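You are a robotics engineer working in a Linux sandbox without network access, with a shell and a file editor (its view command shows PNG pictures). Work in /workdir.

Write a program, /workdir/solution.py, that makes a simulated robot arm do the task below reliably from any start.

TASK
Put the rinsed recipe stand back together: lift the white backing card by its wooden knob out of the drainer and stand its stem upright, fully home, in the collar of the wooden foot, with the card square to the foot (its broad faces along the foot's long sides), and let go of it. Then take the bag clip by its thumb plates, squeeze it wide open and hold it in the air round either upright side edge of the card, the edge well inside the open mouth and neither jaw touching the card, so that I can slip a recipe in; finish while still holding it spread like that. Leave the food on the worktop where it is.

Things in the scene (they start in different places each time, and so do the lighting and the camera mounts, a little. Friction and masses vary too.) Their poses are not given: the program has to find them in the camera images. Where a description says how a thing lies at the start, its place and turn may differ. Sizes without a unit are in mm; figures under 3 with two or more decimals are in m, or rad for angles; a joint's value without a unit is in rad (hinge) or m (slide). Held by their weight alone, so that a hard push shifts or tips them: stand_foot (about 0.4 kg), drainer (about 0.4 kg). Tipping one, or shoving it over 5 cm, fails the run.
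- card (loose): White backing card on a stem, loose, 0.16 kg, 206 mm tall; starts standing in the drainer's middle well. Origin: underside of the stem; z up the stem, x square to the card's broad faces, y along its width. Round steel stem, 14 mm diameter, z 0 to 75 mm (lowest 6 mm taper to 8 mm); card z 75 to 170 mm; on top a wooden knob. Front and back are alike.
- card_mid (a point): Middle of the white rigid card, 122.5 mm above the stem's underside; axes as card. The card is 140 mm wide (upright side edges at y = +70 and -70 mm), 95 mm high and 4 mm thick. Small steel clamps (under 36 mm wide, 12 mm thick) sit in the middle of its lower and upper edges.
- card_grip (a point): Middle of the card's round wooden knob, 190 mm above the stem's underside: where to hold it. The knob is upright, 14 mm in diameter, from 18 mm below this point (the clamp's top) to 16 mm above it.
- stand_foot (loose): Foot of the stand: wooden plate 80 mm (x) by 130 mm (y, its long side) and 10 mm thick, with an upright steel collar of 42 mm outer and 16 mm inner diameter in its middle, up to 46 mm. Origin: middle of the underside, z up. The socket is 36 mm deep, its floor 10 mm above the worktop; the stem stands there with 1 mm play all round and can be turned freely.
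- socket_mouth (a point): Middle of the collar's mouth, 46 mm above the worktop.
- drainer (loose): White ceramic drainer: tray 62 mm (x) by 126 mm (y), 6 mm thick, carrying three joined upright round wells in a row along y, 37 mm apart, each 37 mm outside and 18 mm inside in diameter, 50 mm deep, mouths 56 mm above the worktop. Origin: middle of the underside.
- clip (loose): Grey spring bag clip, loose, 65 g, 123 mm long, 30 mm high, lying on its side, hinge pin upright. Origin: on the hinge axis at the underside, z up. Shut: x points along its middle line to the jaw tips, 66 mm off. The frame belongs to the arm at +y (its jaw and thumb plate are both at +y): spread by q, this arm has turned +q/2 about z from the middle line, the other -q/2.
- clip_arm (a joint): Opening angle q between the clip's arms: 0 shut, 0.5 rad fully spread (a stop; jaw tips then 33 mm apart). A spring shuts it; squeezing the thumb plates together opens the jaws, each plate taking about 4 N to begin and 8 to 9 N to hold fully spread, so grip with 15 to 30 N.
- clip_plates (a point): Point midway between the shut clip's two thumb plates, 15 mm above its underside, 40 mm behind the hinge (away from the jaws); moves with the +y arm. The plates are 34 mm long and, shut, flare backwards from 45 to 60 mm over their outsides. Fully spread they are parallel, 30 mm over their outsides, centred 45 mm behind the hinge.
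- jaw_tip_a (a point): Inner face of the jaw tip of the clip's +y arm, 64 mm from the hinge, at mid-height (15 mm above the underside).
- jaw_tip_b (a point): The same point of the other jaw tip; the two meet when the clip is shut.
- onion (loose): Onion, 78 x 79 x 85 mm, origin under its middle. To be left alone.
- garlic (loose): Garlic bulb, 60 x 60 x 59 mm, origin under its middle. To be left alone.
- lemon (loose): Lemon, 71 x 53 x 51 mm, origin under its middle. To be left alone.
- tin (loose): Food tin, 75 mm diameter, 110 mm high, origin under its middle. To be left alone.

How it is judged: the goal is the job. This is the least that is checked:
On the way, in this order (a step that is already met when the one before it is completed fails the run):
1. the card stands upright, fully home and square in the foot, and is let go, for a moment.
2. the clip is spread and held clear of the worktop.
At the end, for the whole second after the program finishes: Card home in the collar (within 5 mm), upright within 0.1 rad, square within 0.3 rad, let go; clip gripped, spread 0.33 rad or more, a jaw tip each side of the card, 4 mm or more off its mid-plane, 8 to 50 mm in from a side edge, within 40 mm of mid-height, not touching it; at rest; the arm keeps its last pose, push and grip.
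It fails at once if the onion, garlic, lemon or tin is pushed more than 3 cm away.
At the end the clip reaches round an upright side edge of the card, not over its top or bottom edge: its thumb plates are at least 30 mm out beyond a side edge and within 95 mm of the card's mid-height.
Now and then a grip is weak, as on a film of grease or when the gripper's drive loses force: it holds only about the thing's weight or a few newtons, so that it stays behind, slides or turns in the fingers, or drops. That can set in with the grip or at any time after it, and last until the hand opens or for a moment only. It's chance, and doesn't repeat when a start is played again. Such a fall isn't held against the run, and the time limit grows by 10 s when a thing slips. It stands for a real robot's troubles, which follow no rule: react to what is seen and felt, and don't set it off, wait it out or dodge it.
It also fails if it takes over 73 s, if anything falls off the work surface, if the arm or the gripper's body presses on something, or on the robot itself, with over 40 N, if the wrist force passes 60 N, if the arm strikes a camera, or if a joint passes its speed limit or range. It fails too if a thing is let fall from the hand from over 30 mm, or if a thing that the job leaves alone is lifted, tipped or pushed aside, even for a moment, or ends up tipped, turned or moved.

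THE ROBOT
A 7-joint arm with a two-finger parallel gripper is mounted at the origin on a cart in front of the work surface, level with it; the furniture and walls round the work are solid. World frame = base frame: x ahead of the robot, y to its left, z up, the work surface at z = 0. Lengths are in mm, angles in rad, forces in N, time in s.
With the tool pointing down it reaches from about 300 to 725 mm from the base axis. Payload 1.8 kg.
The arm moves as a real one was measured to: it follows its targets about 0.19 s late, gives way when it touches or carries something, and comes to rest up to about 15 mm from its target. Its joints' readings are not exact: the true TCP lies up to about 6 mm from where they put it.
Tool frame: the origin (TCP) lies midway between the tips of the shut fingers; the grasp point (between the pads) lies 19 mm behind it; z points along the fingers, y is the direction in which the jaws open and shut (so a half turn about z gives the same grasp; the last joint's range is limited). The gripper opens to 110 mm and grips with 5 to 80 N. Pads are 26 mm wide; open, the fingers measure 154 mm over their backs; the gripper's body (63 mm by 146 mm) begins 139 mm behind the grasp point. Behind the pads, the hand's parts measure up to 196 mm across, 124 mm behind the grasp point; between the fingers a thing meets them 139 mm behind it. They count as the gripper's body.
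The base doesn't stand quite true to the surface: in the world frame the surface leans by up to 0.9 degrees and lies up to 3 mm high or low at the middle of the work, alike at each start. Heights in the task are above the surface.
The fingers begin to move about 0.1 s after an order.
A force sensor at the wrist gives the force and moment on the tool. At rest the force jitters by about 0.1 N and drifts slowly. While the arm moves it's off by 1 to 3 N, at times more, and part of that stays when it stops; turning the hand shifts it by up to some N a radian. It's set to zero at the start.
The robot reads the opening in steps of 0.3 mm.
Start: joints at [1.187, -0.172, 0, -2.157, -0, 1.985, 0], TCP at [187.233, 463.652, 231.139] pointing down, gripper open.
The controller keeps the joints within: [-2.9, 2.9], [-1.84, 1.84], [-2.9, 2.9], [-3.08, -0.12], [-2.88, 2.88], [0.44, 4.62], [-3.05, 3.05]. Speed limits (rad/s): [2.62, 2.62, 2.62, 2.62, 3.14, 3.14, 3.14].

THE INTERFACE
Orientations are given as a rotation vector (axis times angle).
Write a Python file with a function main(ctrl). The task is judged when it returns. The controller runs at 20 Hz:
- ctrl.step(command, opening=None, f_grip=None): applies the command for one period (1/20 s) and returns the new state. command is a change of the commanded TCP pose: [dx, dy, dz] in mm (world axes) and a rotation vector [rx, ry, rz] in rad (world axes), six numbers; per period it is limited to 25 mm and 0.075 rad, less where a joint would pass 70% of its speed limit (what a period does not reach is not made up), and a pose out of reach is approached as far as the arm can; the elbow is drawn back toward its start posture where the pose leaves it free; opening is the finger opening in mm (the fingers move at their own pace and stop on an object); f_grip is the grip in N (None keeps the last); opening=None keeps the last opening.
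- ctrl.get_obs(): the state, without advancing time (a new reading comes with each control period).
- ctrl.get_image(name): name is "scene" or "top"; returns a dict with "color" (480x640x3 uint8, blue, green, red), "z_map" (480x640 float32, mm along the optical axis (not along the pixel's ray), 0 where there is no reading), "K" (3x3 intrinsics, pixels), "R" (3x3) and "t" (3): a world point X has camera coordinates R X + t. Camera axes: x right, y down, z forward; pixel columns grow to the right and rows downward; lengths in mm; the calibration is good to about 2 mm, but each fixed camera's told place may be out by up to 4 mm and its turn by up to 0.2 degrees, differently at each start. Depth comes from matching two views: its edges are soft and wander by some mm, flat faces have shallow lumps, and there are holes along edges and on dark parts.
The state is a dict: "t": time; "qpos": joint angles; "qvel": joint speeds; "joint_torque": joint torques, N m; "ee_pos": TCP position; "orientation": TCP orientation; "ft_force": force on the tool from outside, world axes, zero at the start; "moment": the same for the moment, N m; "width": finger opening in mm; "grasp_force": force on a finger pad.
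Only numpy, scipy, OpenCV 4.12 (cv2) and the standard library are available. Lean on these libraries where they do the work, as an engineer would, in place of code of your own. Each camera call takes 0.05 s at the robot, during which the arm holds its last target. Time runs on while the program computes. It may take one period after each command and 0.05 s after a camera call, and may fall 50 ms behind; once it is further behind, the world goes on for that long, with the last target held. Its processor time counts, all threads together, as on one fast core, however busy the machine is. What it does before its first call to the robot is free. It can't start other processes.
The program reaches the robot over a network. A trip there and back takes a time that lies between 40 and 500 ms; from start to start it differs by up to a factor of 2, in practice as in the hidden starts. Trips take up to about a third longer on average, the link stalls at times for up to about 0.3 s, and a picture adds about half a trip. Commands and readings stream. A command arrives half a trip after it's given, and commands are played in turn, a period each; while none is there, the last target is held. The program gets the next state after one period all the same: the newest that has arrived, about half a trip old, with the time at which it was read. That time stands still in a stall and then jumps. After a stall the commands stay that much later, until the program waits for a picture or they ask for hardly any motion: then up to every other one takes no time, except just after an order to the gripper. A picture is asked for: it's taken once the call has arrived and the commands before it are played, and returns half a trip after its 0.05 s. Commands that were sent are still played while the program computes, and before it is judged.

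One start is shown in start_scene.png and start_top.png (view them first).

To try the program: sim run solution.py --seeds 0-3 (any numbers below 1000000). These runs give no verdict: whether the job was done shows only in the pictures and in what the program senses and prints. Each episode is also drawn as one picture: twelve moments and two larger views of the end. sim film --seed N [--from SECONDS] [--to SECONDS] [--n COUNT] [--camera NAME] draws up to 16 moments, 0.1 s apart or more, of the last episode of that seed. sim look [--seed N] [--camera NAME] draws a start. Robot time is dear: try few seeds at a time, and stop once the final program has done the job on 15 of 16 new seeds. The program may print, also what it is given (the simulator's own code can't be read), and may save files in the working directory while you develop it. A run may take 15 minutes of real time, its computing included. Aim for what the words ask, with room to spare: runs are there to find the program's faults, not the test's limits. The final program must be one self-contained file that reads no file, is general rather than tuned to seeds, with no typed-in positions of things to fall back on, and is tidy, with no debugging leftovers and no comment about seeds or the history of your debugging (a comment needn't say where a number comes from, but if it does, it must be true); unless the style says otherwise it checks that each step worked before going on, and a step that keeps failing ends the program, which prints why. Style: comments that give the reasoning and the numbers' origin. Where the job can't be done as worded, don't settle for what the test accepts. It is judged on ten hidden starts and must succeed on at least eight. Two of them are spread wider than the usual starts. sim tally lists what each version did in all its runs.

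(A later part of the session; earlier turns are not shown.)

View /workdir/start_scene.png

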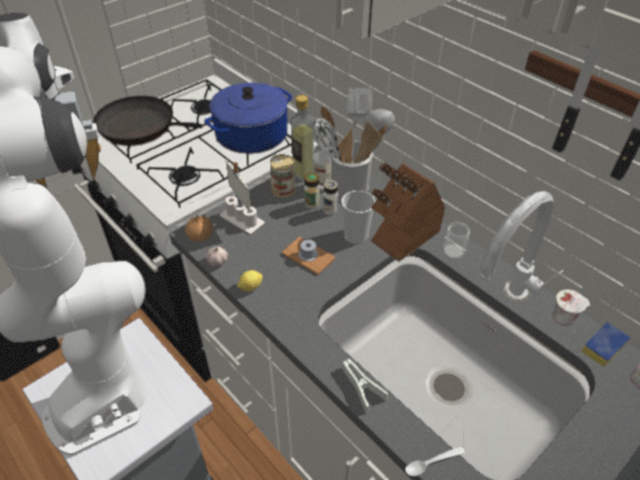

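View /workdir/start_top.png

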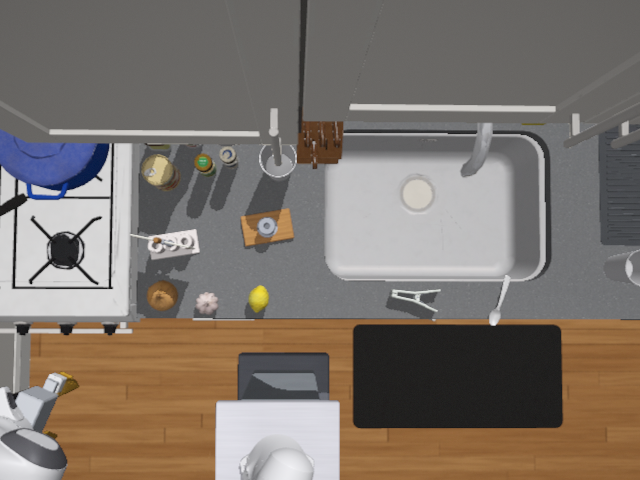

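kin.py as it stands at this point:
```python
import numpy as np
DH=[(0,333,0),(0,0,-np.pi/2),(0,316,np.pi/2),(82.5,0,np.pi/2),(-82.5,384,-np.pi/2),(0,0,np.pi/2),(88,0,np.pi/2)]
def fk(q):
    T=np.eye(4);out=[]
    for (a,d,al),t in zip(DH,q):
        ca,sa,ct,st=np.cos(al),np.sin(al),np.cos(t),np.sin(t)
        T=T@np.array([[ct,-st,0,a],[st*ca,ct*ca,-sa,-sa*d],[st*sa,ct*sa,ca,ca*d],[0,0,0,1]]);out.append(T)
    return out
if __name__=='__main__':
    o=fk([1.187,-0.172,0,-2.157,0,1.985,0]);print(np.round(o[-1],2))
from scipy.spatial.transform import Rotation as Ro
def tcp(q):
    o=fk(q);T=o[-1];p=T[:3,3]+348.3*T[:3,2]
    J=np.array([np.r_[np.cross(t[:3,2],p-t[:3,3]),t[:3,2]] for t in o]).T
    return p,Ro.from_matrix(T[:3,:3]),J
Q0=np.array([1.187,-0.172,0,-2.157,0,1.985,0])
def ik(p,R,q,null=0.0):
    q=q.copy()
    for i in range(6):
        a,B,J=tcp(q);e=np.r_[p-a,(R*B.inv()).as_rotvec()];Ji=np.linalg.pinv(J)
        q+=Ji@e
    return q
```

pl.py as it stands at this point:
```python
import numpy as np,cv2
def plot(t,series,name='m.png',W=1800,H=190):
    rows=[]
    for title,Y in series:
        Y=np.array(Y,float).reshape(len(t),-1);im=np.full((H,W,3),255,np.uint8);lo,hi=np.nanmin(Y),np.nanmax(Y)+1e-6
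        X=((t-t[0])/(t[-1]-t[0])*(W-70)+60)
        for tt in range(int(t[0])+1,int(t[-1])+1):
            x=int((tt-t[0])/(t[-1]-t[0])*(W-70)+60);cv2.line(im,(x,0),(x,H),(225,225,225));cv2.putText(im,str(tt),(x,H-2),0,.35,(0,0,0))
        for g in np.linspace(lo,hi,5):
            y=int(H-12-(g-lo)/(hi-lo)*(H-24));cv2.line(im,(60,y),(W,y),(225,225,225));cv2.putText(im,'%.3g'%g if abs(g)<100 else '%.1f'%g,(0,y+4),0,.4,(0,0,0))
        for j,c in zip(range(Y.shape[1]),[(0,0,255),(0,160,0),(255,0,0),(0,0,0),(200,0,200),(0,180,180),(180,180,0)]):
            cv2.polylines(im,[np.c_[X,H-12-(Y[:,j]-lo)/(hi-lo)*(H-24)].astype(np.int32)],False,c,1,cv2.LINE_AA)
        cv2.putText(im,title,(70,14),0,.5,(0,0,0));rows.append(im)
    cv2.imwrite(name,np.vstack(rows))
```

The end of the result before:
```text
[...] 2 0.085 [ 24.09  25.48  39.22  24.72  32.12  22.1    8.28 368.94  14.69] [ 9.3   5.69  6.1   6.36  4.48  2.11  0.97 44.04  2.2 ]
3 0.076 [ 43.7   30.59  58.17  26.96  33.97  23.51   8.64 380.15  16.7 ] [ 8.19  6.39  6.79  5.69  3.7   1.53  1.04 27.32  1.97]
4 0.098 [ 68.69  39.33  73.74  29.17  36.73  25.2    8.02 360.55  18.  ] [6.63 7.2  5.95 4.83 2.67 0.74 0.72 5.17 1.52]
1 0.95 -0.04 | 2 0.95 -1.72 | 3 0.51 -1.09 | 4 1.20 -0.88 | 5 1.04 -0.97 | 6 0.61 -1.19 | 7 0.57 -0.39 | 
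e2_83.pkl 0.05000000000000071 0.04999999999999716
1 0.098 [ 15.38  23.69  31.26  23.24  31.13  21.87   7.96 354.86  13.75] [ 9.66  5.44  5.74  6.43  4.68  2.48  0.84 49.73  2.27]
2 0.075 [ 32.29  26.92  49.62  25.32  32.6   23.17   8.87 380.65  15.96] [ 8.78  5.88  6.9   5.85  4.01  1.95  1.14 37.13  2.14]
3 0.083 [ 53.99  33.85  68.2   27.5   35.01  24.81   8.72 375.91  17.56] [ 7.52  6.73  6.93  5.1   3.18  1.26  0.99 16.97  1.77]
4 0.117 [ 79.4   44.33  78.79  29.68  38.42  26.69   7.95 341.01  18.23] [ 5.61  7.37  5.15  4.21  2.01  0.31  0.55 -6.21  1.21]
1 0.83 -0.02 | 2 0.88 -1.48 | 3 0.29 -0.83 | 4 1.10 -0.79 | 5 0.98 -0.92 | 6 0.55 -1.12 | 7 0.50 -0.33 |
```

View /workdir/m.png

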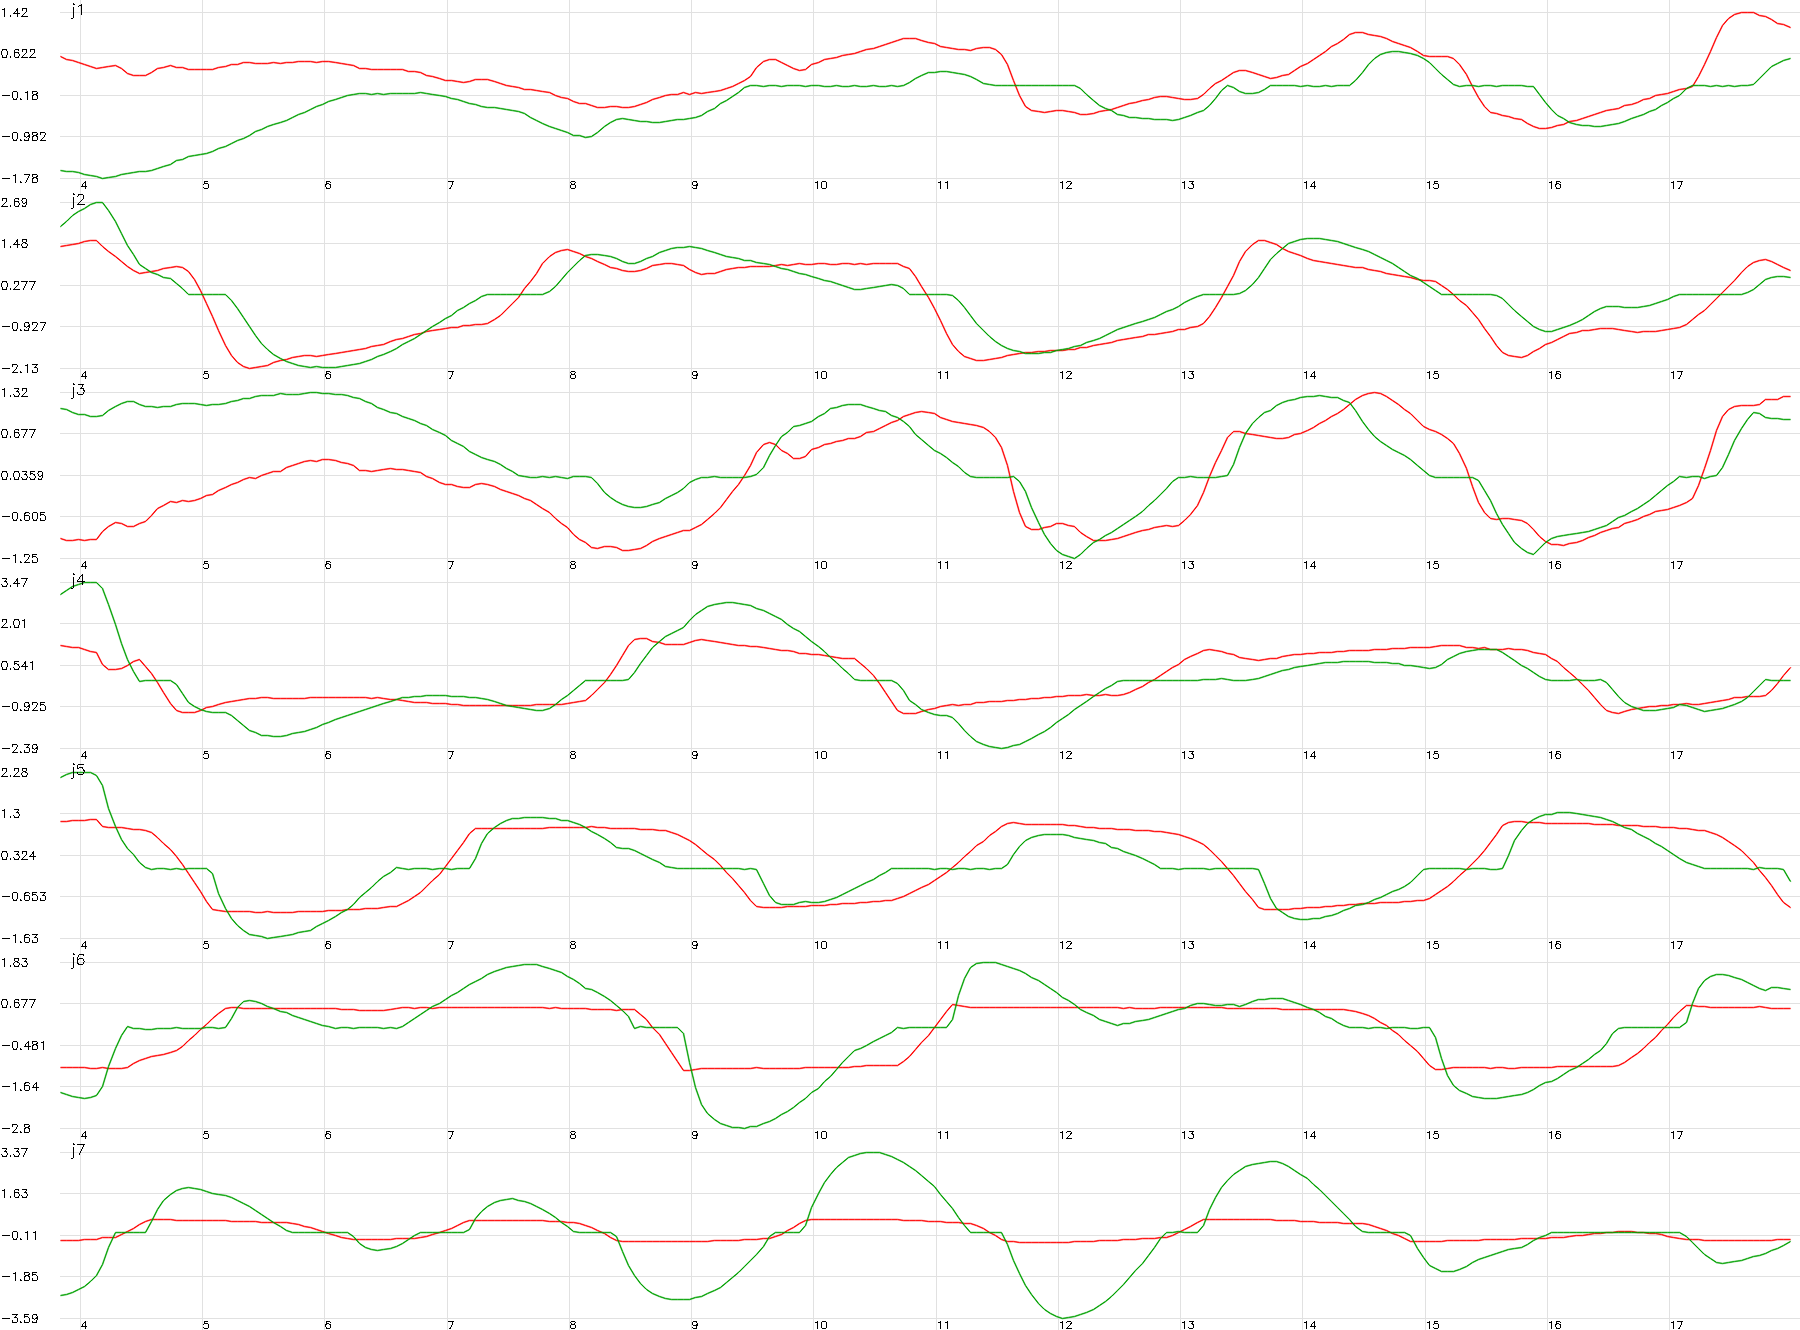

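```bash
cd /workdir; cat > msim.py <<'E'
import numpy as np
from kin import fk,tcp,Q0,Ro
KQ=np.array([40,30,50,25,35,25,10.]);KX=np.array([400]*3+[15]*3);DQ=np.array([4,6,5,5,3,2,1.]);DX=np.array([37]*3+[2]*3)
MS=[(2,3.2,(30,40,-70)),(3,3.6,(-50,100,30)),(4,1.3,(0,40,-110)),(5,1.7,(60,0,0)),(6,.75,(0,0,60)),(6,1.3,(0,0,180)),(1,.65,(0,-30,0))]
def model(q):
    o=fk(q);Z=np.array([t[:3,2] for t in o]);P=np.array([t[:3,3] for t in o])
    M=np.diag([.2,.2,.2,.2,.09,.09,.08])
    for i,m,c in MS:
        J=np.cross(Z,(o[i]@np.r_[c,1])[:3]-P).T/1000;J[:,i+1:]=0;M=M+m*J.T@J
    J=np.r_[np.cross(Z,P[-1]+107*Z[-1]-P).T/1000,Z.T]
    return M,np.diag(KQ)+J.T@(KX[:,None]*J),np.diag(DQ)+J.T@(DX[:,None]*J),J
class Sim:
    def __init__(s,lag=2,f=(.6,1.0,.6,.85,.9,.8,.38),b=(0,-.2,0,.12,0,-.28,.08),q=Q0):
        s.q=np.array(q,float);s.v=np.zeros(7);s.qd=s.q.copy();s.f=np.array(f);s.b=np.array(b);s.t=0;s.lag=lag;s.F=np.zeros(3)
        s.p,s.R,_=tcp(s.q);s.hist=[s.obs()]*8
    def obs(s):
        p,R,_=tcp(s.q);return dict(t=s.t,qpos=s.q.copy(),qvel=s.v.copy(),ee_pos=p,orientation=R.as_rotvec(),ft_force=np.zeros(3),width=14.,grasp_force=30.,moment=np.zeros(3))
    def get_obs(s): return s.hist[-1-s.lag]
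    def step(s,c,opening=None,f_grip=None):
        c=np.array(c);s.p=s.p+c[:3];s.R=Ro.from_rotvec(c[3:])*s.R
        for i in range(2):
            a,B,J=tcp(s.qd);Ji=np.linalg.pinv(J)
            s.qd=s.qd+Ji@np.r_[s.p-a,(s.R*B.inv()).as_rotvec()]
            if i==0: 
                g=np.zeros(7);g[2]=-s.qd[2];s.qd+=(np.eye(7)-Ji@J)@g*.04
        M,K,D,J=model(s.q);dt=.01;A=M+dt*D;Fq=J[:3].T@s.F
        for i in range(5):
            r=M@s.v+dt*(K@(s.qd-s.q)-s.b+Fq);v=s.v.copy()
            for it in range(6):
                for j in range(7):
                    x=r[j]-A[j]@v+A[j,j]*v[j];v[j]=np.sign(x)*max(abs(x)-dt*s.f[j],0)/A[j,j]
            s.v=v;s.q=s.q+dt*v
        s.t+=.05;s.hist.append(s.obs());return s.get_obs()
if __name__=='__main__':
    import pickle
    from pl import plot
    L=pickle.load(open('e2_83.pkl','rb'))[0];s=Sim(2);p=L[0][2]['ee_pos'];R=Ro.from_rotvec(L[0][2]['orientation']);out=[]
    for l in L:
        R2=Ro.from_rotvec(l[1]);out.append(s.step(np.r_[l[0]-p,(R2*R.inv()).as_rotvec()]));p,R=l[0],R2
    t=np.array([l[2]['t'] for l in L])[42:]
    plot(t,[('xyz'[j],np.c_[[o['ee_pos'][j] for o in out],[l[2]['ee_pos'][j] for l in L],[l[0][j] for l in L]][42:]) for j in range(3)]+[('q%d'%j,np.c_[[o['qpos'][j] for o in out],[l[2]['qpos'][j] for l in L]][42:]) for j in (2,4,5)])
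E
python3 msim.py
```

View /workdir/m.png

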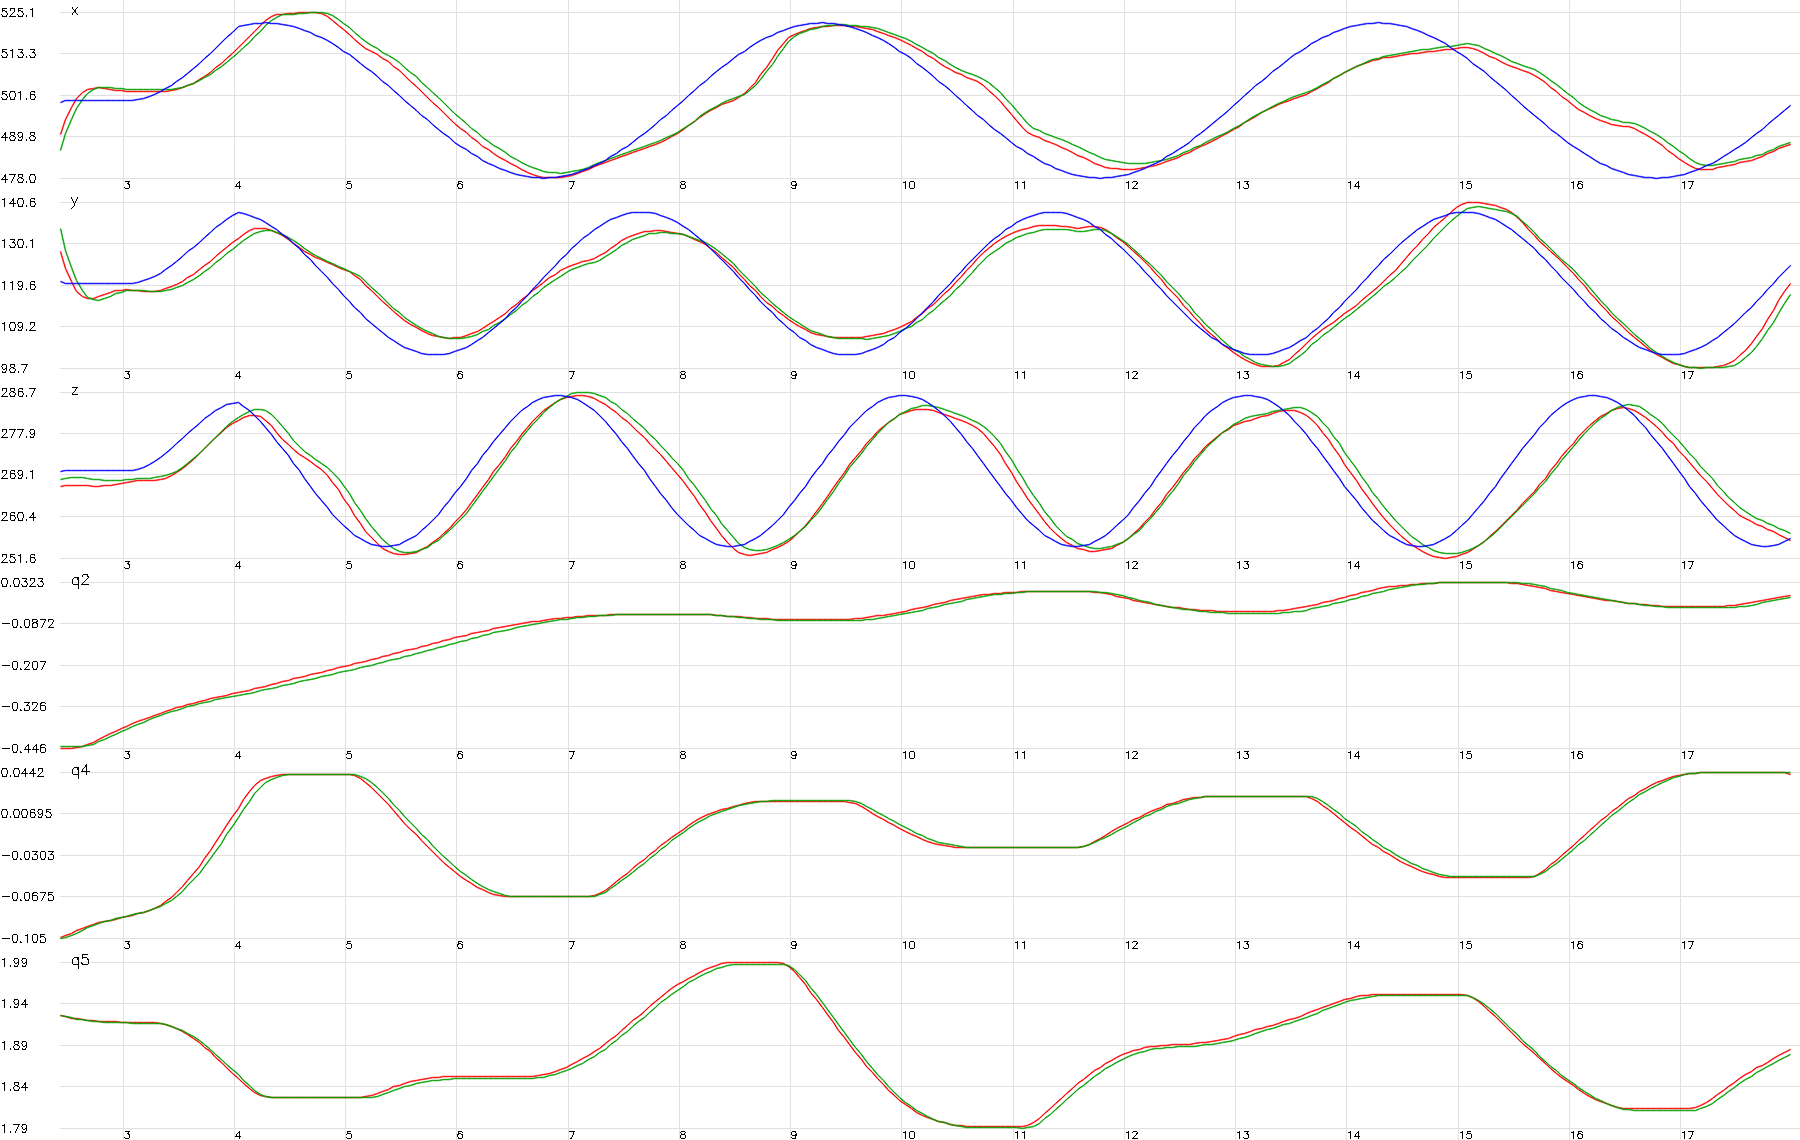

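```bash
cd /workdir; cat > tune.py <<'E'
import os;os.environ['OMP_NUM_THREADS']='1';os.environ['OPENBLAS_NUM_THREADS']='1'
from msim import *
FR=np.array([.6,1.0,.6,.85,.9,.8,.38]);BI=np.array([0,-.2,0,.12,0,-.28,.08])
def down(psi): return Ro.from_euler('z',psi)*Ro.from_euler('x',np.pi)
from kin import ik
def run(P,lag,fs,bs,full=False):
    al,eps,Tv,kp,ki,N,kd=P
    q=Q0.copy();q[0]=.2;q[6]=-1.3;q=ik(np.array([500,150,250.]),down(1.5),q)
    s=Sim(lag,FR*fs,BI+bs,q);o=s.get_obs();cp,cR=s.p.copy(),s.R
    p=cp.copy();R=cR;H=[(p,R)]*12;I=np.zeros(7);E=[];W=[];C=[]
    for goal,psi,T,hold in(([570,60,235],1.9,1.2,.8),([570,60,182],1.9,1,.8),([570,60,245],1.9,1,.2),([540,240,245],1.4,1.6,1),([540,240,215],1.4,1.2,.2),([545,240,215],1.4,.4,.8),([543,245,215],1.4,.4,.8)):
        p0,R0=p,R;w=(down(psi)*R0.inv()).as_rotvec();n=int(T*20)
        for i in range(1,n+int(hold*20)+1):
            u=min(1,i/n);u=u*u*(3-2*u);p=p0+u*(np.array(goal)-p0);R=Ro.from_rotvec(u*w)*R0;H.append((p,R))
            _,_,J=tcp(o['qpos']);Ji=np.linalg.pinv(J);K=model(o['qpos'])[1]
            Rm=Ro.from_rotvec(o['orientation']);pd,Rd=H[-1-N]
            eq=Ji@np.r_[pd-o['ee_pos'],(Rd*Rm.inv()).as_rotvec()]
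            vq=Ji@np.r_[p-H[-2][0],(R*H[-2][1].inv()).as_rotvec()]*20
            vd=Ji@np.r_[pd-H[-2-N][0],(Rd*H[-2-N][1].inv()).as_rotvec()]*20
            eq=eq+kd*(vd-Ji@J@o['qvel'])
            sg=np.clip((vq*Tv+eq)/eps,-1,1)
            I=np.clip(I+ki*.05*np.clip(eq,-.004,.004),-.015,.015)
            off=J@(np.linalg.solve(K,al*FR*sg+BI)+I+kp*np.clip(eq,-.01,.01))
            np_,nR=p+off[:3],Ro.from_rotvec(off[3:])*R
            C.append(np_-cp);o=s.step(np.r_[np_-cp,(nR*cR.inv()).as_rotvec()]);cp,cR=np_,nR
            Rm=Ro.from_rotvec(o['orientation']);pd,Rd=H[-1-N]
            E.append(np.r_[o['ee_pos']+Rm.apply([0,0,170])-pd-Rd.apply([0,0,170]),(Rd*Rm.inv()).as_rotvec()*170]);W.append(1 if i>n+8 else .5 if np.hypot(*(np.array(goal)-p0)[:2])<10 else .03)
    E=np.array(E);W=np.array(W)
    if full: return E,np.array(C)
    return np.sqrt((W*(E**2@[1,1,.3,.3,.3,.1])).sum()/W.sum())
CASES=[(2,np.array([.9,.85,.9,.9,.9,.9,.9]),0),(3,np.array([1.1,1.2,1.1,1.2,1.1,1.1,1.1]),np.array([0,.15,0,-.15,0,.05,0])),(3,np.ones(7),0),(6,np.ones(7),0)]
def cost(P): 
    r=[run(P,*c) for c in CASES];return sum(r[:3])/3+.1*r[3],P,r
if __name__=='__main__':
    from multiprocessing import Pool
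    rng=np.random.default_rng(0);best=cost((.8,.002,.3,.3,1.5,5,.05));print(cost((0,.002,.3,0,0,5,0)),best)
    with Pool(4) as po:
        for it in range(14):
            c=[]
            for k in range(16):
                P=np.array(best[1])*np.exp(rng.normal(0,1,7)*[.08,.4,.4,.5,.4,0,.4]);P=list(P);P[5]=int(np.clip(best[1][5]+rng.integers(-1,2),4,6));c.append(P)
            best=min([best]+po.map(cost,c),key=lambda x:x[0]);print(round(best[0],2),np.round(best[1],4),np.round(best[2],2),flush=True)
    from pl import plot
    ser=[]
    for c in CASES:
        E,C=run(best[1],*c,full=True);ser+=[('tip',np.clip(E[:,:3],-6,6)),('rot',np.clip(E[:,3:],-6,6))]
    plot(np.arange(len(E))*.05,ser+[('cmd',C)],H=150)
E
time python3 tune.py
```

View /workdir/m.png

```text
(np.float64(9.497547952814783), (0, 0.002, 0.3, 0, 0, 5, 0), [np.float64(7.860396647580578), np.float64(9.28445451915102), np.float64(8.534228138170624), np.float64(9.378548511807086)]) (np.float64(2.4587606513936846), (0.8, 0.002, 0.3, 0.3, 1.5, 5, 0.05), [np.float64(1.735598570065695), np.float64(2.19456446461987), np.float64(2.0727398187323964), np.float64(4.577930335876976)])
2.46 [8.0e-01 2.0e-03 3.0e-01 3.0e-01 1.5e+00 5.0e+00 5.0e-02] [1.74 2.19 2.07 4.58]
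2.24 [8.481e-01 2.800e-03 2.480e-01 3.255e-01 8.944e-01 5.000e+00 8.680e-02] [1.78 1.9  1.79 4.14]
2.14 [1.0572e+00 4.2000e-03 1.8140e-01 1.6680e-01 6.0540e-01 5.0000e+00
 8.8000e-02] [2.24 1.45 1.62 3.73]
2.04 [1.0501 0.0057 0.108  0.0633 0.3979 4.     0.1349] [1.62 1.54 1.62 4.44]
2.02 [1.0567 0.0044 0.1839 0.0339 0.3747 4.     0.1294] [1.63 1.53 1.58 4.44]
1.92 [9.633e-01 2.500e-03 1.677e-01 1.058e-01 4.187e-01 4.000e+00 1.408e-01] [1.21 1.69 1.51 4.48]
1.84 [1.0531e+00 2.7000e-03 2.7010e-01 5.6200e-02 3.4370e-01 4.0000e+00
 1.1380e-01] [1.56 1.4  1.22 4.46]
1.83 [9.783e-01 3.300e-03 2.592e-01 5.730e-02 2.406e-01 4.000e+00 1.502e-01] [1.33 1.49 1.35 4.38]
1.83 [9.783e-01 3.300e-03 2.592e-01 5.730e-02 2.406e-01 4.000e+00 1.502e-01] [1.33 1.49 1.35 4.38]
1.83 [9.783e-01 3.300e-03 2.592e-01 5.730e-02 2.406e-01 4.000e+00 1.502e-01] [1.33 1.49 1.35 4.38]
1.83 [9.783e-01 3.300e-03 2.592e-01 5.730e-02 2.406e-01 4.000e+00 1.502e-01] [1.33 1.49 1.35 4.38]
1.83 [9.783e-01 3.300e-03 2.592e-01 5.730e-02 2.406e-01 4.000e+00 1.502e-01] [1.33 1.49 1.35 4.38]
1.83 [9.783e-01 3.300e-03 2.592e-01 5.730e-02 2.406e-01 4.000e+00 1.502e-01] [1.33 1.49 1.35 4.38]
1.82 [9.996e-01 2.400e-03 1.171e-01 2.650e-02 2.322e-01 4.000e+00 1.664e-01] [1.24 1.56 1.34 4.38]

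real	4m11.065s
user	15m6.512s
sys	0m0.243s
```

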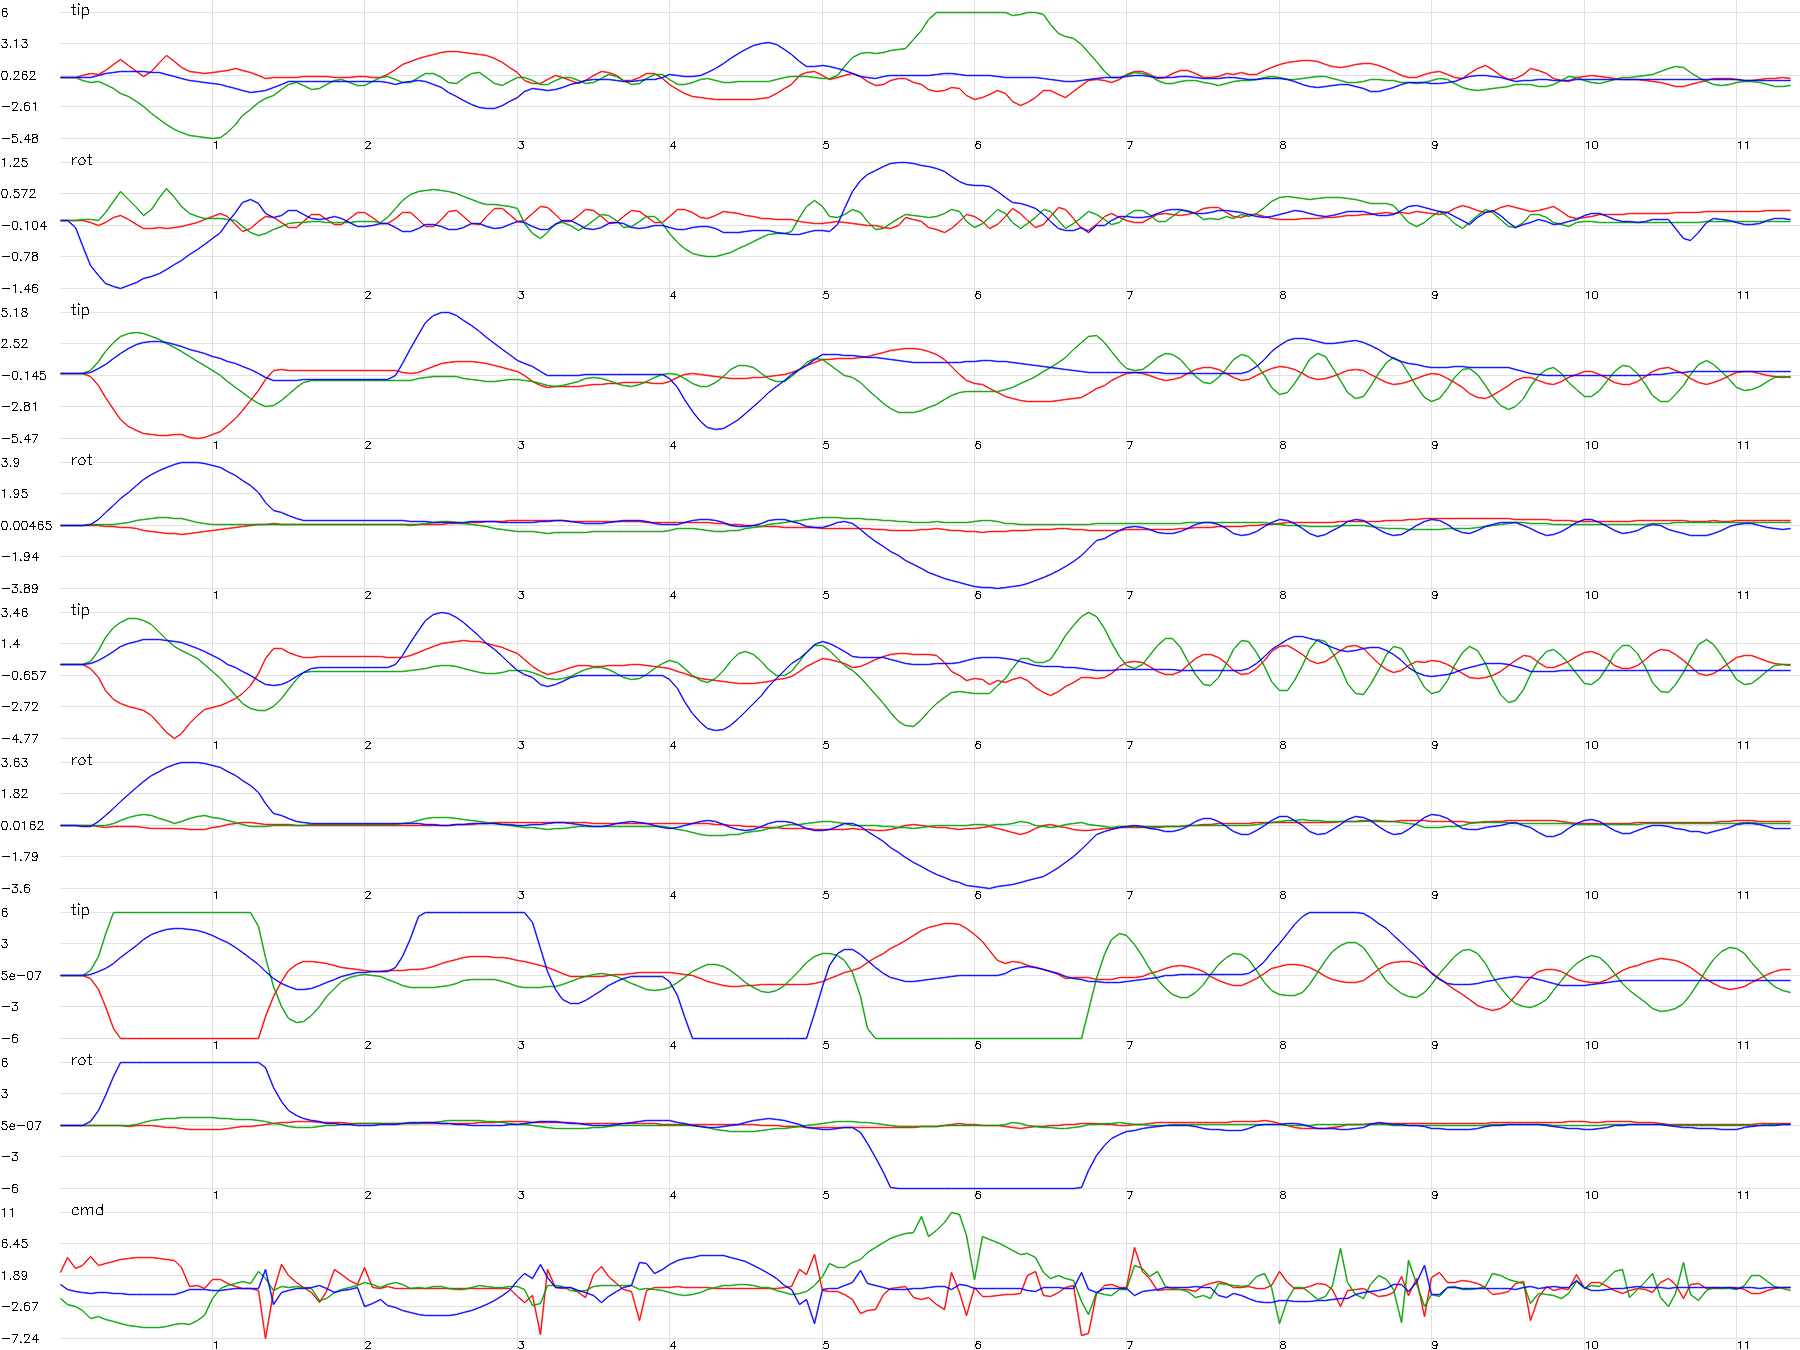

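```bash
cd /workdir; sed -i 's/al,eps,Tv,kp,ki,N,kd=P/al,eps,Tv,kp,ki,N,kd,a13,e13=P;AL=np.array([a13,1,a13,1,1,1,1])*al;EP=np.array([e13,1,e13,1,1,1,1])*eps/; s/eq)\/eps,-1,1)/eq)\/EP,-1,1)/; s/al\*FR\*sg/AL*FR*sg/' tune.py; cat > tu2.py <<'E'
from tune import *
from multiprocessing import Pool
import itertools
c=[(al,.003,.2,.05,ki,N,.14,a,e) for al in(.95,) for ki in(.4,1) for N in(4,5) for a,e in((.3,1),(.55,1),(.8,2),(.55,2),(1,3))]
for r in sorted(Pool(4).map(cost,c),key=lambda r:r[0]): print(round(r[0],2),r[1],np.round(r[2],2))
E
python3 tu2.py
```

```text
1.92 (0.95, 0.003, 0.2, 0.05, 0.4, 4, 0.14, 1, 3) [1.2  1.72 1.53 4.37]
1.93 (0.95, 0.003, 0.2, 0.05, 0.4, 4, 0.14, 0.55, 1) [1.16 1.77 1.53 4.44]
1.93 (0.95, 0.003, 0.2, 0.05, 0.4, 4, 0.14, 0.8, 2) [1.17 1.75 1.56 4.4 ]
1.97 (0.95, 0.003, 0.2, 0.05, 0.4, 4, 0.14, 0.55, 2) [1.17 1.81 1.58 4.44]
1.98 (0.95, 0.003, 0.2, 0.05, 0.4, 5, 0.14, 0.55, 1) [2.04 1.49 1.36 3.47]
1.98 (0.95, 0.003, 0.2, 0.05, 0.4, 5, 0.14, 1, 3) [2.15 1.43 1.35 3.38]
1.99 (0.95, 0.003, 0.2, 0.05, 0.4, 5, 0.14, 0.3, 1) [1.98 1.53 1.39 3.53]
1.99 (0.95, 0.003, 0.2, 0.05, 0.4, 5, 0.14, 0.8, 2) [2.09 1.47 1.38 3.41]
1.99 (0.95, 0.003, 0.2, 0.05, 0.4, 4, 0.14, 0.3, 1) [1.18 1.84 1.6  4.48]
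2.0 (0.95, 0.003, 0.2, 0.05, 0.4, 5, 0.14, 0.55, 2) [2.05 1.51 1.39 3.47]
2.14 (0.95, 0.003, 0.2, 0.05, 1, 5, 0.14, 1, 3) [1.99 1.7  1.5  4.06]
2.16 (0.95, 0.003, 0.2, 0.05, 1, 5, 0.14, 0.8, 2) [1.99 1.76 1.51 4.08]
2.18 (0.95, 0.003, 0.2, 0.05, 1, 5, 0.14, 0.55, 1) [1.97 1.79 1.57 4.05]
2.2 (0.95, 0.003, 0.2, 0.05, 1, 5, 0.14, 0.55, 2) [1.97 1.83 1.58 4.07]
2.21 (0.95, 0.003, 0.2, 0.05, 1, 5, 0.14, 0.3, 1) [1.88 1.87 1.65 4.06]
2.27 (0.95, 0.003, 0.2, 0.05, 1, 4, 0.14, 1, 3) [1.27 2.15 1.91 4.91]
2.27 (0.95, 0.003, 0.2, 0.05, 1, 4, 0.14, 0.8, 2) [1.24 2.18 1.92 4.91]
2.3 (0.95, 0.003, 0.2, 0.05, 1, 4, 0.14, 0.55, 1) [1.25 2.21 1.95 4.94]
2.34 (0.95, 0.003, 0.2, 0.05, 1, 4, 0.14, 0.55, 2) [1.25 2.28 2.02 4.94]
2.43 (0.95, 0.003, 0.2, 0.05, 1, 4, 0.14, 0.3, 1) [1.29 2.39 2.11 5.  ]
```

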